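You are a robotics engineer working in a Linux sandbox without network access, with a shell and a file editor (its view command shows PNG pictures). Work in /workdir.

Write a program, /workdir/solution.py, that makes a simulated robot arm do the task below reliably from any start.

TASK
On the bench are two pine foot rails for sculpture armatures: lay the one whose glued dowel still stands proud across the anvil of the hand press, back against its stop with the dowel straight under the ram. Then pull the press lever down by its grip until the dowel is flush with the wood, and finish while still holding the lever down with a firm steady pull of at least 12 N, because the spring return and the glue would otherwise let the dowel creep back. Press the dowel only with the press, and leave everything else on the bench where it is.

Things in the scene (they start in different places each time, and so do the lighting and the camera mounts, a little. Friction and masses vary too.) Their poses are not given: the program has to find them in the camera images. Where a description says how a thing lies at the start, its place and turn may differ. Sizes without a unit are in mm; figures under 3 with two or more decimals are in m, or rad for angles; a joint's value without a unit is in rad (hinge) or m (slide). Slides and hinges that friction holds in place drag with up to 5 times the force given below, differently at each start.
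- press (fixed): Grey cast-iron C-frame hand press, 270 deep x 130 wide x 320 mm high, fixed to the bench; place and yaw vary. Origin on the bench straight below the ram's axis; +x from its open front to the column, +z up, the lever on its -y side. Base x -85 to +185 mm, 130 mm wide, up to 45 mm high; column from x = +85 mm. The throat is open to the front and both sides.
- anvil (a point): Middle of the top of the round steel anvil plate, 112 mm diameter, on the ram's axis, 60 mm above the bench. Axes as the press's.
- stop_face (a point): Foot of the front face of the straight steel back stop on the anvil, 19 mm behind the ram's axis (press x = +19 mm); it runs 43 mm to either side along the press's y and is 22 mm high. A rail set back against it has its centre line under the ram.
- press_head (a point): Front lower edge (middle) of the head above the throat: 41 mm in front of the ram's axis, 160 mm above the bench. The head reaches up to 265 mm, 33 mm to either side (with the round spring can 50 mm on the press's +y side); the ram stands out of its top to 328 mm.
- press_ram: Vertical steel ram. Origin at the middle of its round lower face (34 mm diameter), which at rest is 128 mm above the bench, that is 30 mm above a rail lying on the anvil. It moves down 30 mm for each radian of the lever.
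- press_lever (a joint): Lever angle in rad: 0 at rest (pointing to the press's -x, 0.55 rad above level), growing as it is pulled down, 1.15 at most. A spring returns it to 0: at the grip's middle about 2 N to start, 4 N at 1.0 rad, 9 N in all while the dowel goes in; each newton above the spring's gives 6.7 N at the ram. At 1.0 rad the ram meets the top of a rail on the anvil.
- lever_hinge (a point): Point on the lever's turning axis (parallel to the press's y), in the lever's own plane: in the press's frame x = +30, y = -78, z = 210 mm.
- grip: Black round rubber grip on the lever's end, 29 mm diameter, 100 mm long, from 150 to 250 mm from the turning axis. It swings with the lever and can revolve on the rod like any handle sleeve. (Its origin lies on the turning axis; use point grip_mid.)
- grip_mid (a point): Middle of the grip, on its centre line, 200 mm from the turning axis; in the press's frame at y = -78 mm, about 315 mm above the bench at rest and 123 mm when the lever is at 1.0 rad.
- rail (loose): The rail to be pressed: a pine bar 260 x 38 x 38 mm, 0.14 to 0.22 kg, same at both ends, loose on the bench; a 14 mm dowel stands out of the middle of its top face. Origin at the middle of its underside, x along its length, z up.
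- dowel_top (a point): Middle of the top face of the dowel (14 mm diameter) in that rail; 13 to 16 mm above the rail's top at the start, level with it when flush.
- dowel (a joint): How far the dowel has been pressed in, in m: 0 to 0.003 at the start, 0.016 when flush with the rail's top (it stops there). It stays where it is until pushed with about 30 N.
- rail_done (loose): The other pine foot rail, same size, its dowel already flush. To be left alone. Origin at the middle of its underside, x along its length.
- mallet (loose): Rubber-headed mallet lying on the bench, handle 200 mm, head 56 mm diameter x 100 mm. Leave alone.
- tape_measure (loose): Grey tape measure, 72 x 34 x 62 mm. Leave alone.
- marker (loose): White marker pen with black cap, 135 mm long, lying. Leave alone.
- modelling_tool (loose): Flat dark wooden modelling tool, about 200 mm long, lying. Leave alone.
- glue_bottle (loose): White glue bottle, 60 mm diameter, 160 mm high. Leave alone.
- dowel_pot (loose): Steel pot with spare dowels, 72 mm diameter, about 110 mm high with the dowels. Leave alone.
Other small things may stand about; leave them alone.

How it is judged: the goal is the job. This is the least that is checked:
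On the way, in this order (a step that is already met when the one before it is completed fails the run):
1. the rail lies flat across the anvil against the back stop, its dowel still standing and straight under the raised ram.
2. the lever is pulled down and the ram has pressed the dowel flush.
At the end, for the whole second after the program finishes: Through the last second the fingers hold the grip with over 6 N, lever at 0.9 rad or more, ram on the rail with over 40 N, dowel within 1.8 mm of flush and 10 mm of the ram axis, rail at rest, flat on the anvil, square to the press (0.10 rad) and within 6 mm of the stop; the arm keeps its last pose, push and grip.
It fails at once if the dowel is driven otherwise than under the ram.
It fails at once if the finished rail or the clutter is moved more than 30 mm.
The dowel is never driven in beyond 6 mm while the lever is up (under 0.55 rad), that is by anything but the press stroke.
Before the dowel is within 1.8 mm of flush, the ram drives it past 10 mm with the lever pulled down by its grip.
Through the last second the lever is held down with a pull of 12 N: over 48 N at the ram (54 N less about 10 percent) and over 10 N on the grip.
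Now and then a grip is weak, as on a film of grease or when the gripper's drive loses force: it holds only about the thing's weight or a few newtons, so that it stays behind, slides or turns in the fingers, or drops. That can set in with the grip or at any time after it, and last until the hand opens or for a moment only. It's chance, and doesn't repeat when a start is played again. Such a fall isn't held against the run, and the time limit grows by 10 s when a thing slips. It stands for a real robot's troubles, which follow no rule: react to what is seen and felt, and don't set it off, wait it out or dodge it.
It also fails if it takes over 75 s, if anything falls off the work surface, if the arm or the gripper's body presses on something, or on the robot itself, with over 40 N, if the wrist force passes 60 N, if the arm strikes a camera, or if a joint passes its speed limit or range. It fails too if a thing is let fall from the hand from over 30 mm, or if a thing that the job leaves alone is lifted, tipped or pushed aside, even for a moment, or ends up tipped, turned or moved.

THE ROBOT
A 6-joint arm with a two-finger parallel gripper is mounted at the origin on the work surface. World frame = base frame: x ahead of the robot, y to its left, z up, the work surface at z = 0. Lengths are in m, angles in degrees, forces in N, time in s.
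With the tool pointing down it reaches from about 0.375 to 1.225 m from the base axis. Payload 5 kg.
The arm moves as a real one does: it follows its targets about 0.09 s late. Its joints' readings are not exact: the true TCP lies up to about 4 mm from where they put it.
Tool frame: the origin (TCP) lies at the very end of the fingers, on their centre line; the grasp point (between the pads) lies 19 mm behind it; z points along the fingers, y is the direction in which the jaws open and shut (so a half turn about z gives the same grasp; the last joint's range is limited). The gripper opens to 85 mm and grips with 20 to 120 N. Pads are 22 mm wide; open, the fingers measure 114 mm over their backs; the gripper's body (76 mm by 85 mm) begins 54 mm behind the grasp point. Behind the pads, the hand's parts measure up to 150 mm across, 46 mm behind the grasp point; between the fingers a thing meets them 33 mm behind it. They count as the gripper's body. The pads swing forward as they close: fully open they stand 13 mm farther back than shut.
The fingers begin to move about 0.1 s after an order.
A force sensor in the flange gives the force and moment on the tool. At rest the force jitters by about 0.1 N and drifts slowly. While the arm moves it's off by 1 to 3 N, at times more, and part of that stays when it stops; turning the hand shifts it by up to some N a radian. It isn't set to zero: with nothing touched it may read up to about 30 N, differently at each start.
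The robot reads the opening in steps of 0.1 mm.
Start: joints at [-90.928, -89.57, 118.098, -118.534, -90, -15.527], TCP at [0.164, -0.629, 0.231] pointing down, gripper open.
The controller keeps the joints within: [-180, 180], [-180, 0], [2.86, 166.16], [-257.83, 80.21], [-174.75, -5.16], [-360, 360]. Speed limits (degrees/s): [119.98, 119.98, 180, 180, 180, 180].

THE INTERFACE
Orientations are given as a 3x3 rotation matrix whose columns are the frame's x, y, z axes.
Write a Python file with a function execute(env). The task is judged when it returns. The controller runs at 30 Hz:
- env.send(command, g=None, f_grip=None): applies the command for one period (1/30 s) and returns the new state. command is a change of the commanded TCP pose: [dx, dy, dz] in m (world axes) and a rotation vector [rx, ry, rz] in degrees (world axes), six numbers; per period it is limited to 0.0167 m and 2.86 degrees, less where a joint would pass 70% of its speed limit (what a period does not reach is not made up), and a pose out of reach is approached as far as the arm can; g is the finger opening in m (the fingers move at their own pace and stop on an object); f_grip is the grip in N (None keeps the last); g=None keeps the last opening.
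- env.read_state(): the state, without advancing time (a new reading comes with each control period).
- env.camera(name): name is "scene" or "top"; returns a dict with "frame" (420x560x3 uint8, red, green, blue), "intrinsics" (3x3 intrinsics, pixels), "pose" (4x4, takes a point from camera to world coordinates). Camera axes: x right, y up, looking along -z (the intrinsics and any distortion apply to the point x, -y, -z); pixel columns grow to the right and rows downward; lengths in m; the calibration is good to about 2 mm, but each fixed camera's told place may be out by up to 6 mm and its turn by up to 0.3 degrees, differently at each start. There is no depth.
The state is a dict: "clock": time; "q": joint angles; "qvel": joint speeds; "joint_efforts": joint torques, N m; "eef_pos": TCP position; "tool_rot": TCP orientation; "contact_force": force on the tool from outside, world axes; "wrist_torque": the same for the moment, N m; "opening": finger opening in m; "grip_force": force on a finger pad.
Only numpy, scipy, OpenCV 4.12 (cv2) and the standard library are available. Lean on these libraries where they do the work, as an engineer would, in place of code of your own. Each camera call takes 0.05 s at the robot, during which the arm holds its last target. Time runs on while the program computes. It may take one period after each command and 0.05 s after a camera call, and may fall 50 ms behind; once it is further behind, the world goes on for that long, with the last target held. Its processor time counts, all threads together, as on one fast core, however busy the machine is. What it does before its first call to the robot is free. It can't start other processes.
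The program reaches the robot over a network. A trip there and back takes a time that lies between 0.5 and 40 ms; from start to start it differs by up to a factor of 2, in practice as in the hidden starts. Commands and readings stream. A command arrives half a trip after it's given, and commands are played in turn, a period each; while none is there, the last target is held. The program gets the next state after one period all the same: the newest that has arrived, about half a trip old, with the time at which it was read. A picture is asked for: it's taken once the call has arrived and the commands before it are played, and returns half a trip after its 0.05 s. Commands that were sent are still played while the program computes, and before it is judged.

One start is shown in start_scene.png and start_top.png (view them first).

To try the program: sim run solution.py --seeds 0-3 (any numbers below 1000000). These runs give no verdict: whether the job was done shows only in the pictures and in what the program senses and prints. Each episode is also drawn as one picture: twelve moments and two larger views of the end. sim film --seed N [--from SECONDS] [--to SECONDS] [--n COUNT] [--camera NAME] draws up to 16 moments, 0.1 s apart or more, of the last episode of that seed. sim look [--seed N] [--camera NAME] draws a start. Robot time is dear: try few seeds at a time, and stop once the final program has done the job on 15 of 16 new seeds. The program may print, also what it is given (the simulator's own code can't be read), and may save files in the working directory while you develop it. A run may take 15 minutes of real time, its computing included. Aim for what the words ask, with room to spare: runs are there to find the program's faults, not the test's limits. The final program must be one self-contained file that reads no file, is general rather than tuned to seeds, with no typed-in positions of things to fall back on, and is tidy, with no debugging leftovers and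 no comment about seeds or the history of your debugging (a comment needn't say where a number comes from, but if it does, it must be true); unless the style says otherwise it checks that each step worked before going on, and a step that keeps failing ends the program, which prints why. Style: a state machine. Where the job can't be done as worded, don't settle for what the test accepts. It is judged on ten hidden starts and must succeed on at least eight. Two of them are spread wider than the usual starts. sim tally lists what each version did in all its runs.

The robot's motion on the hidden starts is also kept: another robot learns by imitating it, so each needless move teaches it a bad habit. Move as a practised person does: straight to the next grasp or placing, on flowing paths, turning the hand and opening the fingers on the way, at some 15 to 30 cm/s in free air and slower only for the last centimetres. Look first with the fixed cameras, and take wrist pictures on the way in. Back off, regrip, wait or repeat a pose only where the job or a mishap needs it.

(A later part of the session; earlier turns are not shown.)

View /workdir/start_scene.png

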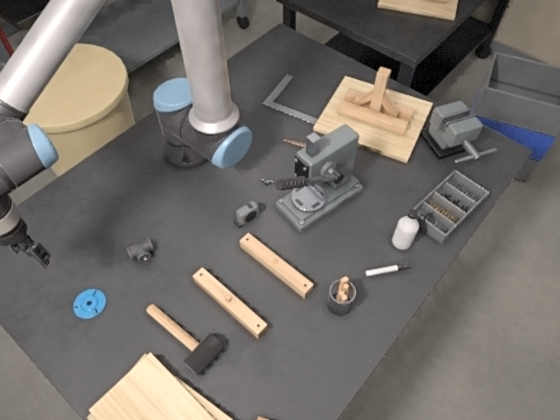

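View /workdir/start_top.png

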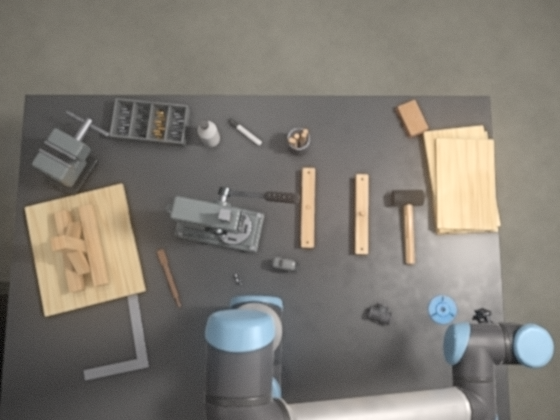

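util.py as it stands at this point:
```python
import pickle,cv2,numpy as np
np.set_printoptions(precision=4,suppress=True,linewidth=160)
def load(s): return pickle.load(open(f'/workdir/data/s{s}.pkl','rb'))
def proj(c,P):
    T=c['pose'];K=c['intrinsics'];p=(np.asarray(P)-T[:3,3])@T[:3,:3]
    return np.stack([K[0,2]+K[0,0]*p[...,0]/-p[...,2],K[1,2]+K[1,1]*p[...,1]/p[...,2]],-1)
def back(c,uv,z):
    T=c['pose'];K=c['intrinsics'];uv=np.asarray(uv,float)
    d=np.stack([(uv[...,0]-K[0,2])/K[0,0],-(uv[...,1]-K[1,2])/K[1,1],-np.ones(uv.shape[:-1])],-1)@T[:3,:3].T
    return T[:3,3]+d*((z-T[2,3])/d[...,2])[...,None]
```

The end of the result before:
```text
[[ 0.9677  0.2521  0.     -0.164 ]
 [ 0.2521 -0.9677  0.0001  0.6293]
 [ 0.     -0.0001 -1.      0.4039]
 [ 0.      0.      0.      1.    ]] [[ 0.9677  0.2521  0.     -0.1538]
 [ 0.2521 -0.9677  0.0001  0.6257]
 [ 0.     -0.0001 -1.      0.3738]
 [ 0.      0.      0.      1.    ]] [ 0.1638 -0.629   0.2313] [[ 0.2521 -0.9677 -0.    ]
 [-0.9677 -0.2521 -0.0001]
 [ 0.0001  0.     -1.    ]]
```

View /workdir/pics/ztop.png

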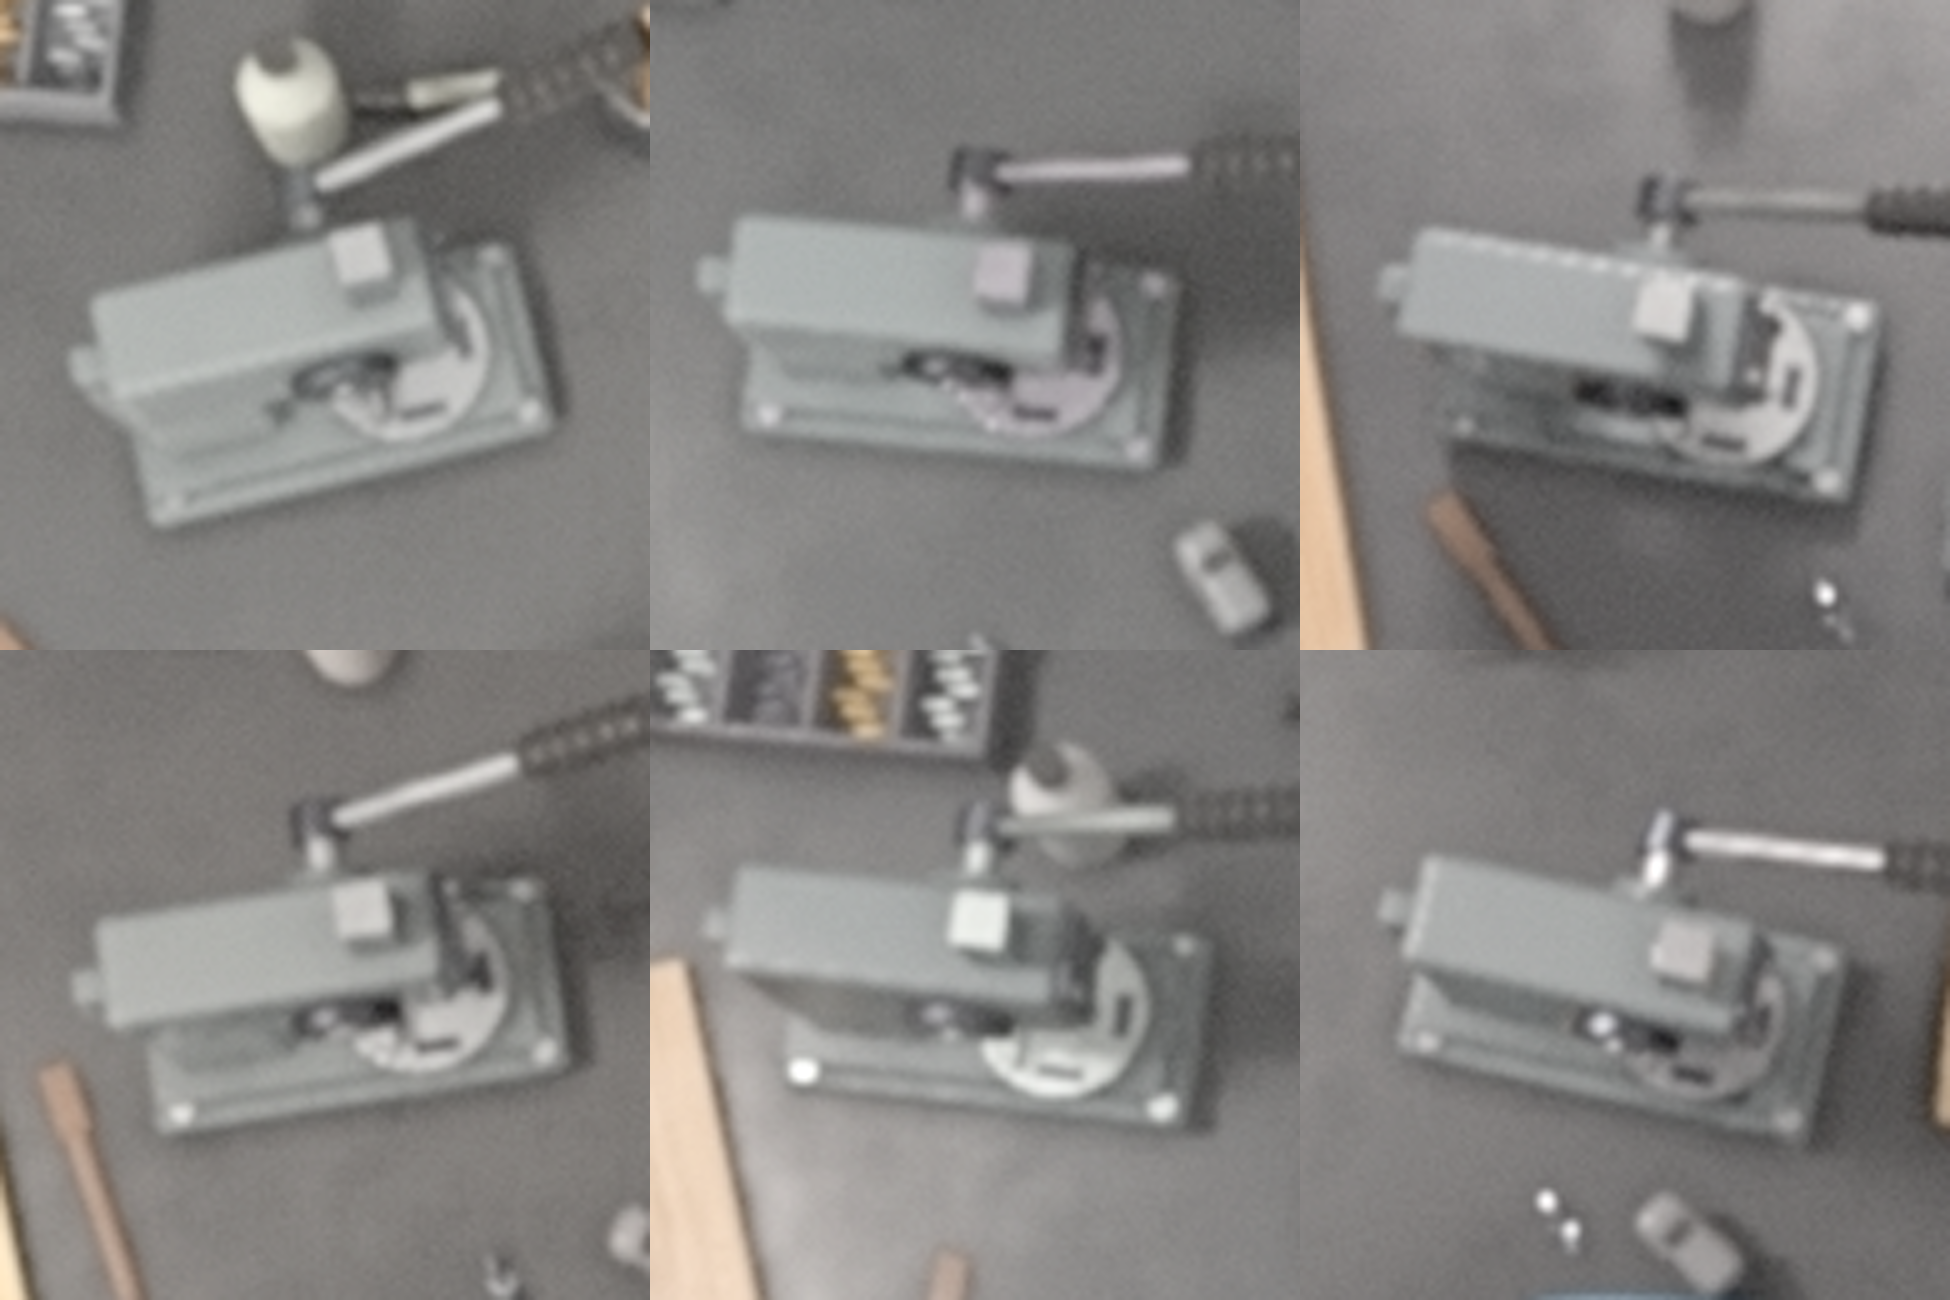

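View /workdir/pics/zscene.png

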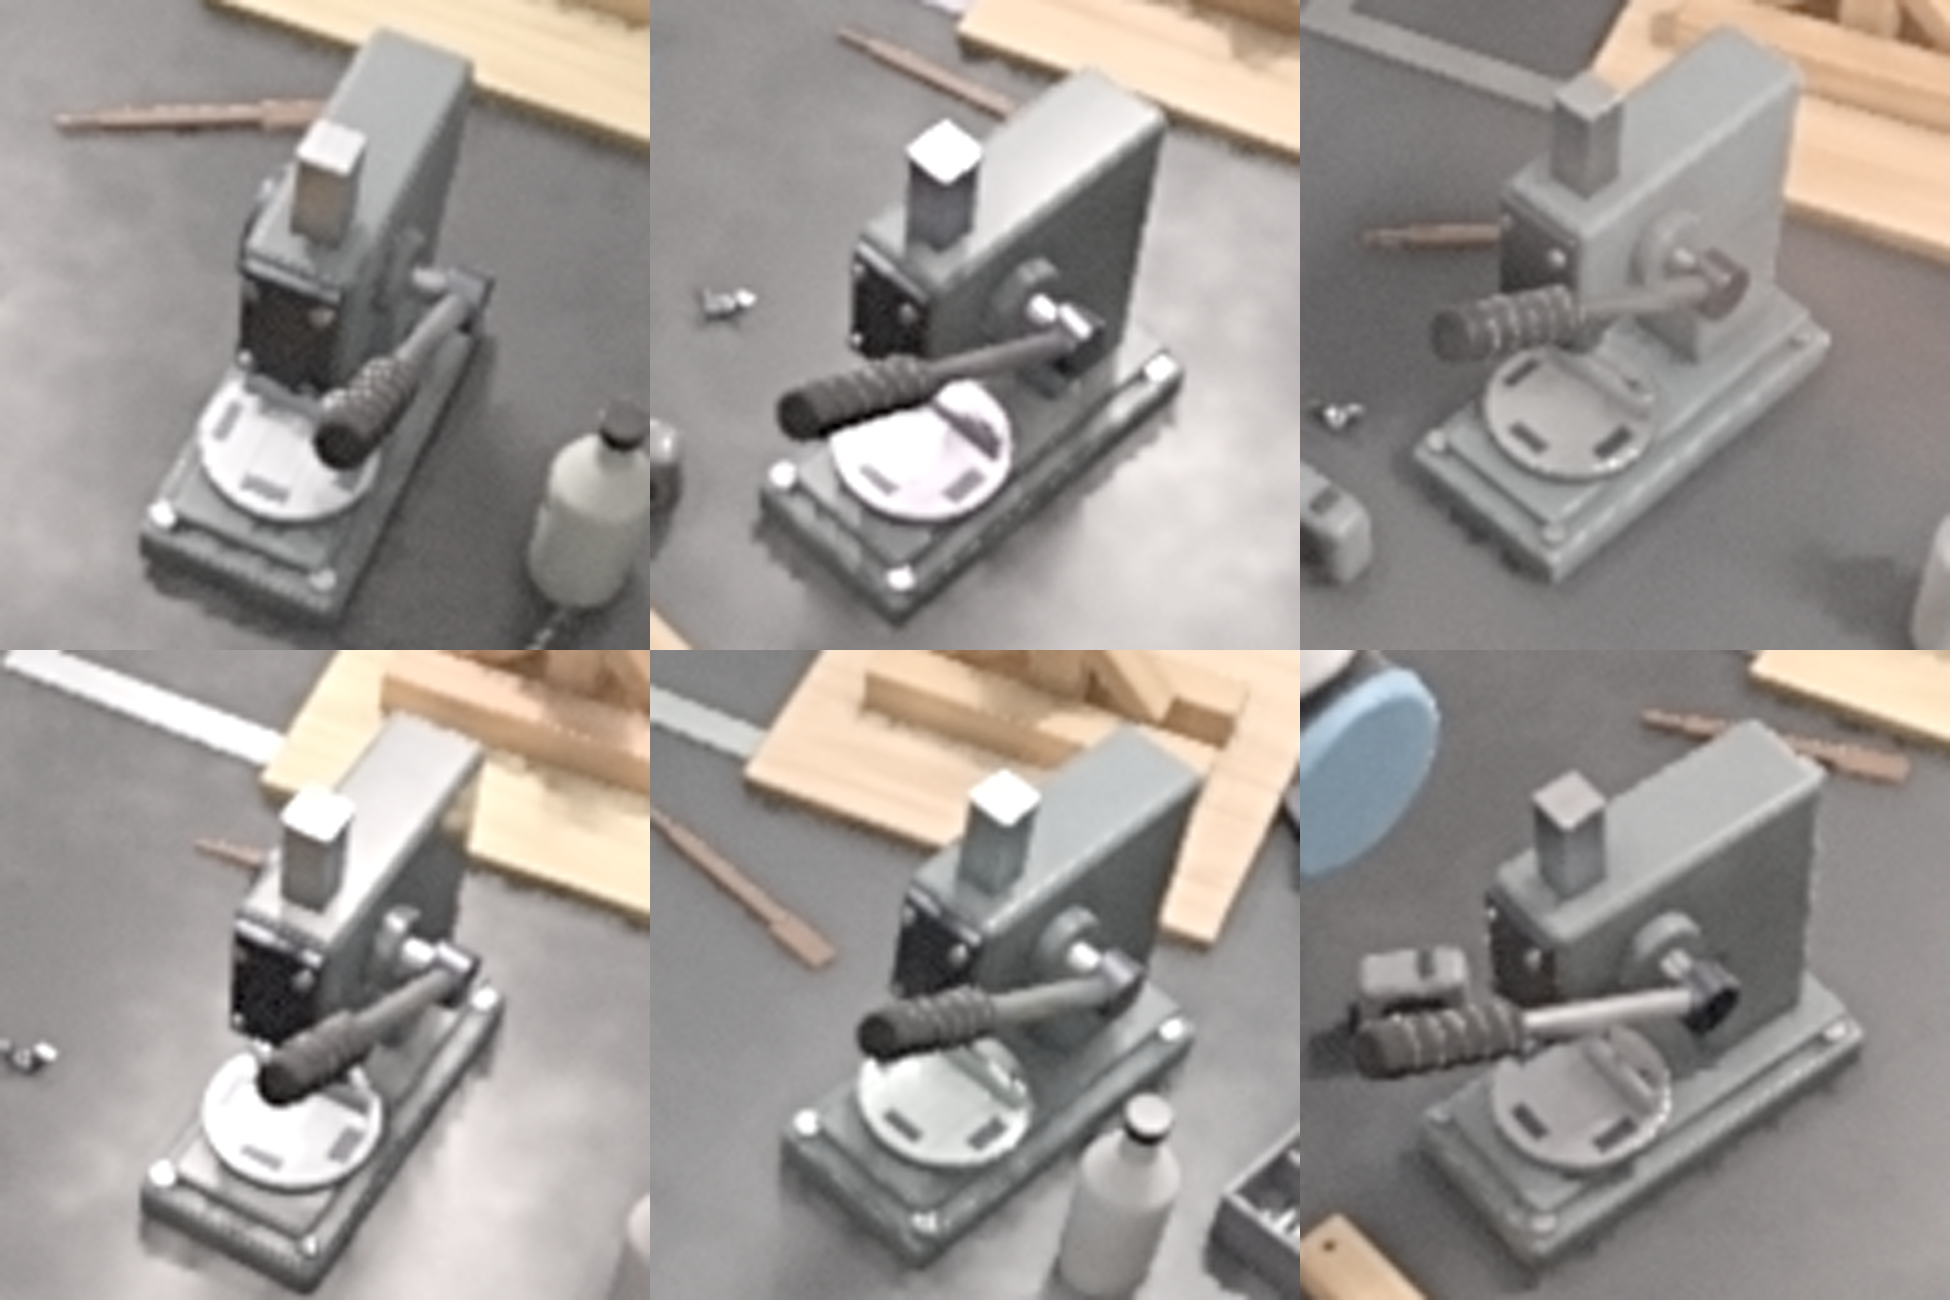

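```bash
cd /workdir; python3 - <<'E'
from util import *
A=[];B=[]
for s in range(16):
    f=load(s)['top']['frame'].astype(np.float32)
    g=cv2.GaussianBlur(f,(0,0),2)
    c=np.log(g[...,1]+5)-np.log(g[...,0]+5)*.6-np.log(g[...,2]+5)*.4
    c-=np.median(c[100:330,150:420])
    A.append(np.clip(128+c*1500,0,255).astype(np.uint8)[60:350,20:490])
    f=load(s)['scene']['frame'].astype(np.float32)
    w=(f[...,0]-f[...,2])/(f[...,0]+f[...,2]+10)
    B.append(np.clip(w*900+30,0,255).astype(np.uint8)[80:400,90:490])
for n,ims in (('a',A),('b',B)): cv2.imwrite(f'pics/{n}.png',np.vstack([np.hstack(ims[i:i+4]) for i in range(0,16,4)]))
E
```

View /workdir/pics/a.png

View /workdir/pics/b.png

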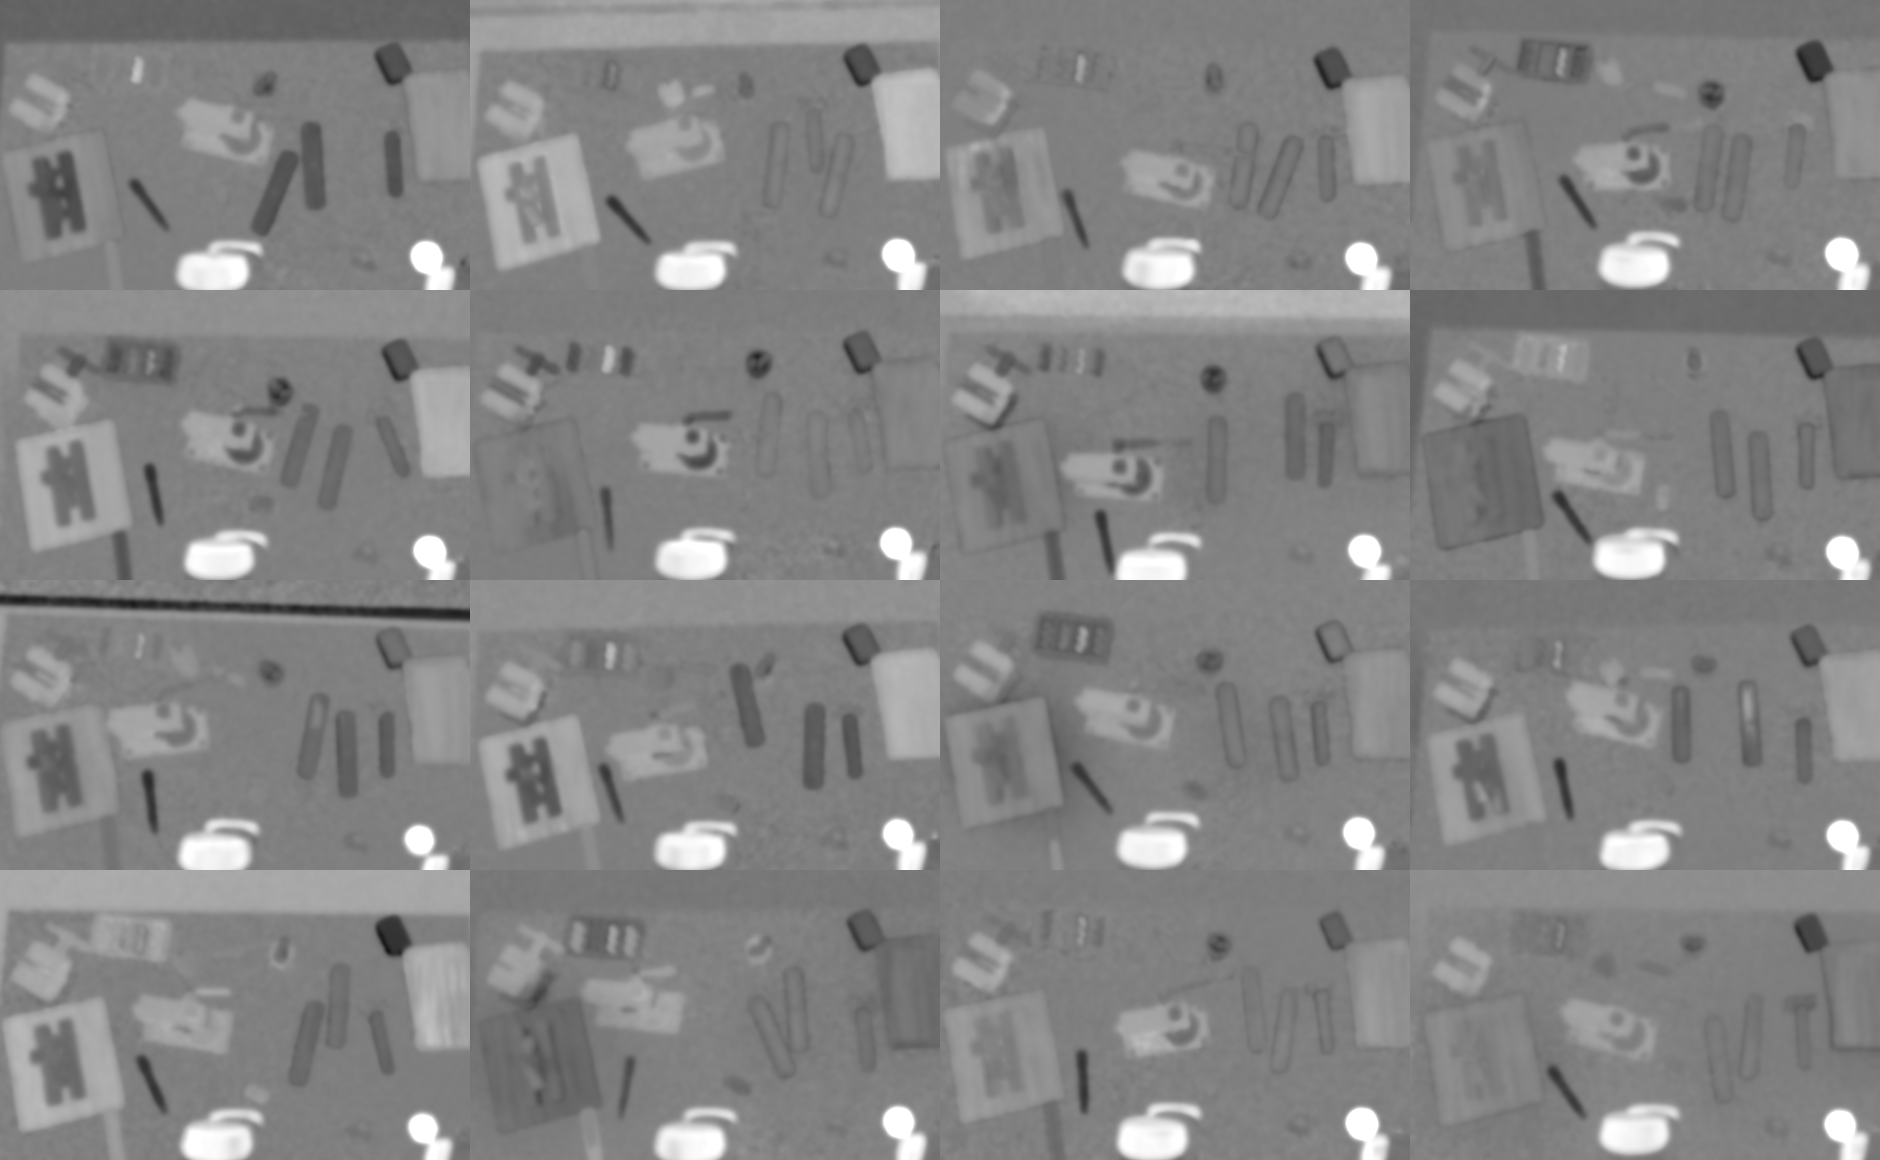

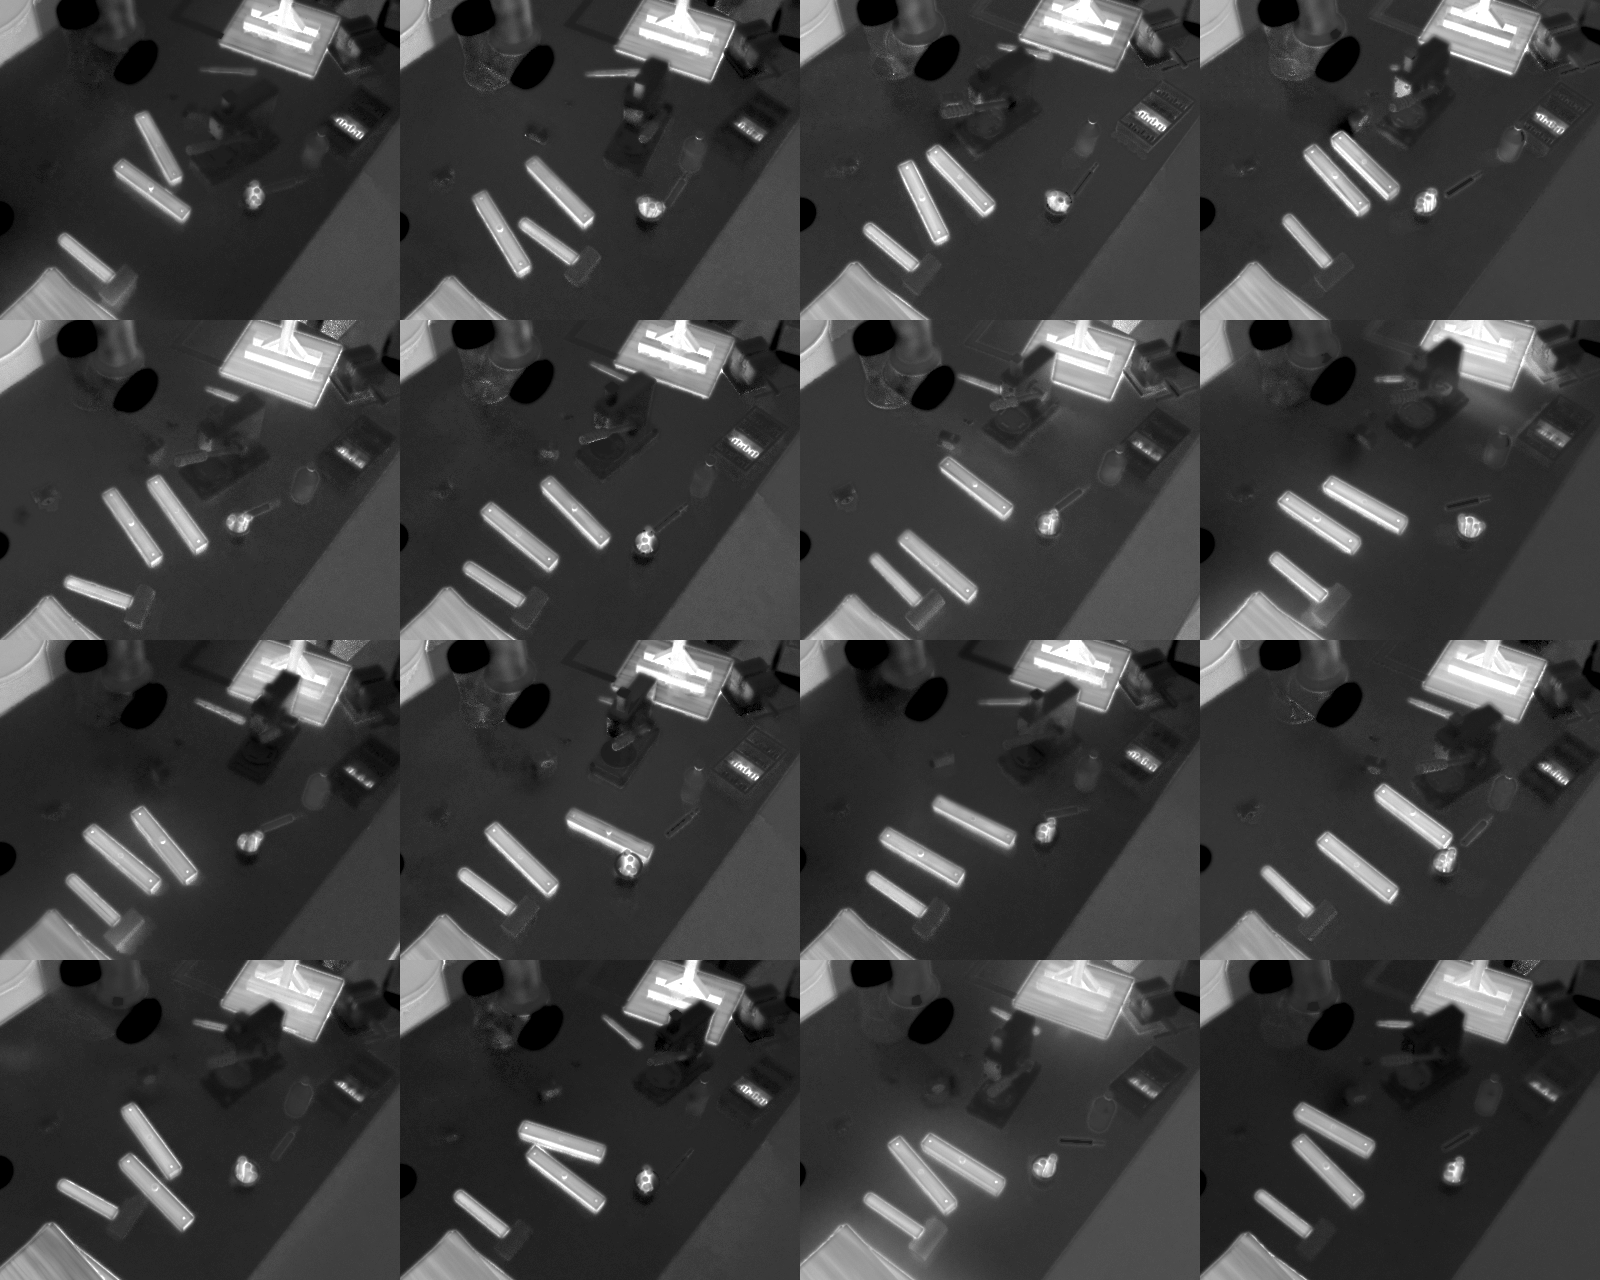

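```bash
cd /workdir; cat > vis.py <<'E'
import cv2
import numpy as np
from numpy.lib.stride_tricks import sliding_window_view
from scipy.spatial.transform import Rotation, Slerp
from scipy.ndimage import gaussian_filter1d

UP = np.array([0.0, 0.0, 1.0])

# Rail, in its own frame (origin at the middle of the underside).
RAIL_L, RAIL_W = 0.260, 0.038
DOWEL_R = 0.007
# Press, in its own frame (origin on the bench under the ram).
ANVIL_Z, ANVIL_R = 0.060, 0.056
HINGE = np.array([0.030, -0.078, 0.210])
LEVER_REST, LEVER_HOME, GRIP_ARM, GRIP_D = 0.55, 1.0, 0.200, 0.029


def rot_z(a):
    c, s = np.cos(a), np.sin(a)
    return np.array([[c, -s, 0.0], [s, c, 0.0], [0.0, 0.0, 1.0]])


def rot_y(a):
    c, s = np.cos(a), np.sin(a)
    return np.array([[c, 0.0, s], [0.0, 1.0, 0.0], [-s, 0.0, c]])


def wrap(a, period=2 * np.pi):
    return (a + period / 2) % period - period / 2


def unit(v):
    return v / (np.linalg.norm(v, axis=-1, keepdims=True) + 1e-12)


def to_world(pose, pts):
    """Points of a body whose pose is (x, y, z, yaw), in world coordinates."""
    return np.asarray(pts, float) @ rot_z(pose[3]).T + pose[:3]


def to_body(pose, pts):
    return (np.asarray(pts, float) - pose[:3]) @ rot_z(pose[3])


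def lever_axes(angle):
    """Directions along the lever and square to it (upward), in the press's frame."""
    a = LEVER_REST - angle
    return np.array([-np.cos(a), 0.0, np.sin(a)]), np.array([np.sin(a), 0.0, np.cos(a)])


# ---------------------------------------------------------------- vision

def sample(img, uv):
    """Bilinear lookup of img at the pixel coordinates uv[..., 2]."""
    grid = np.asarray(uv, np.float32).reshape(-1, uv.shape[-2], 2)
    out = cv2.remap(img, grid, None, cv2.INTER_LINEAR, borderMode=cv2.BORDER_REPLICATE)
    return out.reshape(uv.shape[:-1] + img.shape[2:])


class View:
    """One calibrated picture and the colour measures taken from it."""

    def __init__(self, shot):
        self.K = np.asarray(shot["intrinsics"], float)
        pose = np.asarray(shot["pose"], float)
        self.R, self.eye = pose[:3, :3], pose[:3, 3]
        self.rgb = np.asarray(shot["frame"], np.float32)
        r, g, b = cv2.split(self.rgb)
        self.grey = (r + g + b) / 3
        warmth = (r - b) / (r + b + 10)
        self.warmth = warmth - np.median(warmth[::4, ::4])
        self.wood = (self.warmth > 0.11) & (self.grey > 60)

    def project(self, pts):
        p = (pts - self.eye) @ self.R
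        return np.stack([self.K[0, 2] - self.K[0, 0] * p[..., 0] / p[..., 2],
                         self.K[1, 2] + self.K[1, 1] * p[..., 1] / p[..., 2]], -1)

    def on_plane(self, uv, z):
        uv = np.asarray(uv, float)
        ray = np.stack([(uv[..., 0] - self.K[0, 2]) / self.K[0, 0],
                        (self.K[1, 2] - uv[..., 1]) / self.K[1, 1],
                        -np.ones(uv.shape[:-1])], -1) @ self.R.T
        return self.eye + ray * ((z - self.eye[2]) / ray[..., 2])[..., None]

    def edges(self, pose, pts, tangents):
        """Pixels and image normals of a body's edge points."""
        uv = self.project(to_world(pose, pts))
        t = unit(self.project(to_world(pose, pts + 1e-3 * tangents)) - uv)
        return uv, np.stack([t[:, 1], -t[:, 0]], -1)


def polyline(corners, step=0.007, trim=0.004):
    pts, tangents = [], []
    corners = np.asarray(corners, float)
    for a, b in zip(corners[:-1], corners[1:]):
        length, t = np.linalg.norm(b - a), unit(b - a)
        s = np.linspace(trim, length - trim, max(2, int(length / step)))
        pts.append(a + s[:, None] * t)
        tangents.append(np.tile(t, (len(s), 1)))
    return np.vstack(pts), np.vstack(tangents)


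def rectangle(x0, x1, y0, y1, z, step=0.007):
    return polyline([(x0, y0, z), (x1, y0, z), (x1, y1, z), (x0, y1, z), (x0, y0, z)], step)


def hidden(pts, eye, boxes):
    """Which points have one of the boxes (low corner, high corner) between them and the eye."""
    ray = unit(eye - pts) + 1e-9
    out = np.zeros(len(pts), bool)
    for lo, hi in boxes:
        a, b = (np.array(lo) - pts) / ray, (np.array(hi) - pts) / ray
        enter, leave = np.minimum(a, b).max(1), np.maximum(a, b).min(1)
        out |= leave > np.maximum(enter, 0.0) + 0.002
    return out


PRESS_BOXES = [((-0.041, -0.033, 0.160), (0.170, 0.033, 0.264)),
               ((0.085, -0.033, 0.0), (0.170, 0.033, 0.264)),
               ((-0.015, -0.015, 0.128), (0.015, 0.015, 0.327)),
               ((-0.083, -0.063, 0.0), (0.183, 0.063, 0.024))]


def _press_edges():
    a = np.linspace(0, 2 * np.pi, 64, endpoint=False)
    rim = (np.stack([ANVIL_R * np.cos(a), ANVIL_R * np.sin(a), 0 * a + ANVIL_Z], 1),
           np.stack([-np.sin(a), np.cos(a), 0 * a], 1))
    parts = [rim,
             rectangle(-0.085, 0.185, -0.065, 0.065, 0.025, 0.010),
             rectangle(-0.041, 0.170, -0.033, 0.033, 0.265),
             rectangle(-0.015, 0.015, -0.015, 0.015, 0.328, 0.005)]
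    return np.vstack([p for p, _ in parts]), np.vstack([t for _, t in parts])


PRESS_EDGES = _press_edges()


def press_model(view, pose):
    """Edge points and tangents of the press that the camera sees, with the lever at rest."""
    eye = to_body(pose, view.eye)
    along, _ = lever_axes(0.0)
    side = unit(np.cross(along, eye - HINGE))
    parts = [PRESS_EDGES]
    for start, end, radius in ((0.025, 0.148, 0.008), (0.152, 0.248, GRIP_D / 2)):
        for s in (-radius, radius):
            parts.append(polyline([HINGE + start * along + s * side, HINGE + end * along + s * side]))
    pts, tangents = np.vstack([p for p, _ in parts]), np.vstack([t for _, t in parts])
    seen = ~hidden(pts, eye, PRESS_BOXES)
    return pts[seen], tangents[seen]


def gradient(img, sigma):
    img = cv2.GaussianBlur(img, (0, 0), sigma)
    return cv2.merge([cv2.Sobel(img, cv2.CV_32F, 1, 0, scale=0.125),
                      cv2.Sobel(img, cv2.CV_32F, 0, 1, scale=0.125)])


class EdgeMaps:
    """Edge strength of a picture in eight directions, for a coarse search by shifting."""
    REACH = 22

    def __init__(self, view):
        self.view = view
        self.grad = gradient(np.log(view.grey + 20), 0.7)
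        gx, gy = cv2.split(self.grad)
        norm = cv2.magnitude(gx, gy) + 0.025
        maps = [cv2.GaussianBlur((gx * float(np.cos(a)) + gy * float(np.sin(a))) ** 2 / norm ** 2, (0, 0), 1.0)
                for a in np.arange(8) * np.pi / 8]
        maps = np.array(maps)
        maps -= 0.7 * maps.mean(0)
        r = self.REACH
        self.windows = sliding_window_view(np.pad(maps, ((0, 0), (r, r), (r, r))), (2 * r + 1,) * 2, (1, 2))

    def shift_search(self, pose, reach):
        """Best (score, pose) of the press among shifts of up to reach pixels."""
        uv, n = self.view.edges(pose, *press_model(self.view, pose))
        h, w = self.view.grey.shape
        u, v = np.clip(np.rint(uv).astype(int), 0, (w - 1, h - 1)).T
        k = np.rint(np.arctan2(n[:, 1], n[:, 0]) * 8 / np.pi).astype(int) % 8
        part = slice(self.REACH - reach, self.REACH + reach + 1)
        _, best, _, at = cv2.minMaxLoc(self.windows[k, v, u, part, part].mean(0))
        middle = to_world(pose, (0.02, 0, 0.17))
        moved = self.view.on_plane(self.view.project(middle) + np.array(at) - reach, middle[2])
        return best, pose + np.append(moved - middle, 0)


def fit_edges(view, grad, model, pose, spans, floor, signed=False, free=(0, 1, 3)):
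    """Robust Gauss-Newton fit of a body's edges to the gradient peaks next to them.

    Returns the pose and the share of edge points that found a peak within a pixel."""
    pose, free = np.array(pose, float), list(free)
    for span in spans:
        pts, tangents = model(view, pose)
        if len(pts) < 8:
            return pose, 0.0
        uv, n = view.edges(pose, pts, tangents)
        s = np.arange(-span, span + 0.01, 0.25)
        g = (sample(grad, uv[:, None] + s[:, None] * n[:, None]) * n[:, None]).sum(-1)
        g = g if signed else np.abs(g)
        peak = (g[:, 1:-1] >= g[:, :-2]) & (g[:, 1:-1] > g[:, 2:])
        k = (g[:, 1:-1] * peak * np.exp(-0.5 * (s[1:-1] / span) ** 2)).argmax(1)
        rows = np.arange(len(k))
        strength = np.maximum(g[rows, k + 1], 0) * peak[rows, k]
        offset = s[k + 1]
        jac = np.stack([((view.project(to_world(pose + 1e-4 * np.eye(4)[i], pts)) - uv) * n).sum(1) / 1e-4
                        for i in free], 1)
        step = np.zeros(len(free))
        for _ in range(4):
            w = strength ** 2 / (strength ** 2 + floor ** 2) / (1 + ((offset - jac @ step) / (0.3 * span)) ** 2)
            step = np.linalg.solve((jac.T * w) @ jac + 100 * np.eye(len(free)), (jac.T * w) @ offset)
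        pose[free] += step
    return pose, float(np.mean((strength > floor) & (np.abs(offset) < 1.0)))


def find_press(top, scene):
    """The press's pose as each camera has it and the quality of the fit."""
    r, g, b = cv2.split(cv2.GaussianBlur(top.rgb, (0, 0), 2) + 5)
    tint = np.log(g) - 0.6 * np.log(r) - 0.4 * np.log(b)
    tint -= np.median(tint[::4, ::4])
    neutral = np.abs(cv2.GaussianBlur(top.warmth, (0, 0), 2)) < 0.07
    paint = np.clip(tint, -0.01, 0.04) * neutral
    blobs = cv2.GaussianBlur(paint, (0, 0), 12) - cv2.blur(paint, (101, 101))
    maps = [EdgeMaps(top), EdgeMaps(scene)]
    guesses = []
    for _ in range(3):
        at = cv2.minMaxLoc(blobs)[3]
        cv2.circle(blobs, at, 40, -1.0, -1)
        centre = top.on_plane(at, 0.17) * (1, 1, 0)
        for yaw in np.radians(np.arange(0, 360, 5)):
            guesses.append(maps[0].shift_search(np.append(centre - rot_z(yaw)[:, 0] * 0.06, yaw), 16))
    guesses.sort(key=lambda guess: -guess[0])
    pairs = []
    for _, pose in guesses[:6]:
        for turn in np.radians([-2, 0, 2]):
            (a, in_top), (b, in_scene) = (m.shift_search(pose + (0, 0, 0, turn), reach)
                                          for m, reach in zip(maps, (3, 9)))
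            pairs.append((a + b, in_top, in_scene))
    score, *poses = max(pairs, key=lambda pair: pair[0])
    fits = [fit_edges(m.view, m.grad, press_model, p, (2.5, 2, 1.5, 1.5), 0.015) for m, p in zip(maps, poses)]
    return [p for p, _ in fits], score, [q for _, q in fits]
E
cat > t1.py <<'E'
from util import *
import vis,time,sys
from vis import *
cv2.setNumThreads(1)
acc={};ov=[[],[]]
for s in range(16):
    d=load(s);t=time.process_time();V=[View(d['top']),View(d['scene'])]
    P,sc,q=find_press(*V)
    print(s,P[0][[0,1]],round(np.degrees(P[0][3]),1),(P[1]-P[0])[[0,1,3]]*(1e3,1e3,57.3),round(sc,3),np.array(q),round(time.process_time()-t,2))
    for i,(v,p) in enumerate(zip(V,P)):
        for z in (.025,.045,.06,.265,.328):
            X,Y=np.meshgrid(np.arange(-.1,.2,.0005),np.arange(.1,-.1,-.0005))
            im=sample(v.rgb,v.project(to_world(p,np.stack([X,Y,0*X+z],-1))))
            acc.setdefault((i,z),[]).append(im)
        c=v.project(to_world(p,(0,0,.15))).astype(int)-70
        im=cv2.resize(v.rgb[c[1]:c[1]+140,c[0]:c[0]+140,::-1].astype(np.uint8),None,fx=3,fy=3,interpolation=cv2.INTER_CUBIC)
        for u in (v.edges(p,*press_model(v,p))[0]-c+.5)*3-.5: cv2.circle(im,tuple(np.rint(u).astype(int)),1,(0,0,255),-1)
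        ov[i].append(im)
for i in (0,1): cv2.imwrite(f'pics/ov{i}.png',np.vstack([np.hstack(ov[i][k:k+4]) for k in range(0,16,4)]))
def f(i,z):
    im=np.clip((np.mean(acc[i,z],0)-40)*1.7,0,255).astype(np.uint8)[...,::-1].copy()
    for k in range(0,600,40):
        for l in range(0,400,40): cv2.circle(im,(k,l),2 if (k,l)==(200,200) else 1,(0,0,255),-1)
    return im
cv2.imwrite('pics/avg.png',np.vstack([np.hstack([f(i,z) for i in (0,1)]) for z in (.025,.06,.265,.328)]))
E
python3 t1.py
```

View /workdir/pics/ov1.png

View /workdir/pics/avg.png

```text
0 [ 0.6035 -0.0161] 76.5 [-10.7618   4.1738   0.0639] 0.529 [0.7381 0.6577] 0.24
1 [0.5827 0.0633] 103.1 [  7.7684 -10.3265  -0.5412] 0.571 [0.792  0.7048] 0.17
2 [ 0.462  -0.0238] 77.5 [-8.9274  4.6846  0.3108] 0.601 [0.6842 0.7376] 0.17
3 [0.4854 0.0448] 92.2 [ 0.7684  2.9287 -0.9634] 0.525 [0.752  0.6692] 0.17
4 [ 0.5403 -0.0017] 77.8 [-1.1251  4.4266 -0.2524] 0.526 [0.7    0.7519] 0.16
5 [0.5155 0.0301] 83.4 [-2.8218 -1.6504  0.1521] 0.559 [0.64   0.6136] 0.17
6 [0.4424 0.1336] 87.2 [ 2.6681  4.9809 -0.5545] 0.565 [0.8022 0.7566] 0.17
7 [0.4635 0.1285] 82.0 [-1.4865  6.3572 -1.2262] 0.507 [0.751  0.6367] 0.17
8 [0.5563 0.1803] 98.4 [ 7.8357 -3.5988 -0.3334] 0.539 [0.75 0.71] 0.16
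9 [0.5162 0.1095] 97.5 [-13.9067   5.876    1.4332] 0.579 [0.764  0.6629] 0.17
10 [0.5565 0.1078] 80.1 [ 4.0071  6.1596 -0.1989] 0.535 [0.754  0.7895] 0.17
11 [0.5925 0.0767] 77.1 [ 2.7012 -3.8736 -1.7719] 0.586 [0.7778 0.6985] 0.17
12 [0.5355 0.1163] 80.4 [ 5.4052 -8.365   0.0407] 0.511 [0.7381 0.6906] 0.17
13 [0.5964 0.1929] 82.7 [-7.2587 -3.0821 -0.4671] 0.557 [0.6957 0.7444] 0.17
14 [ 0.513  -0.0043] 100.6 [ 0.0365  2.8579 -0.7468] 0.547 [0.7611 0.8447] 0.17
15 [0.4992 0.0939] 77.3 [ 5.0852 -2.5061 -0.7476] 0.495 [0.7052 0.634 ] 0.17
```

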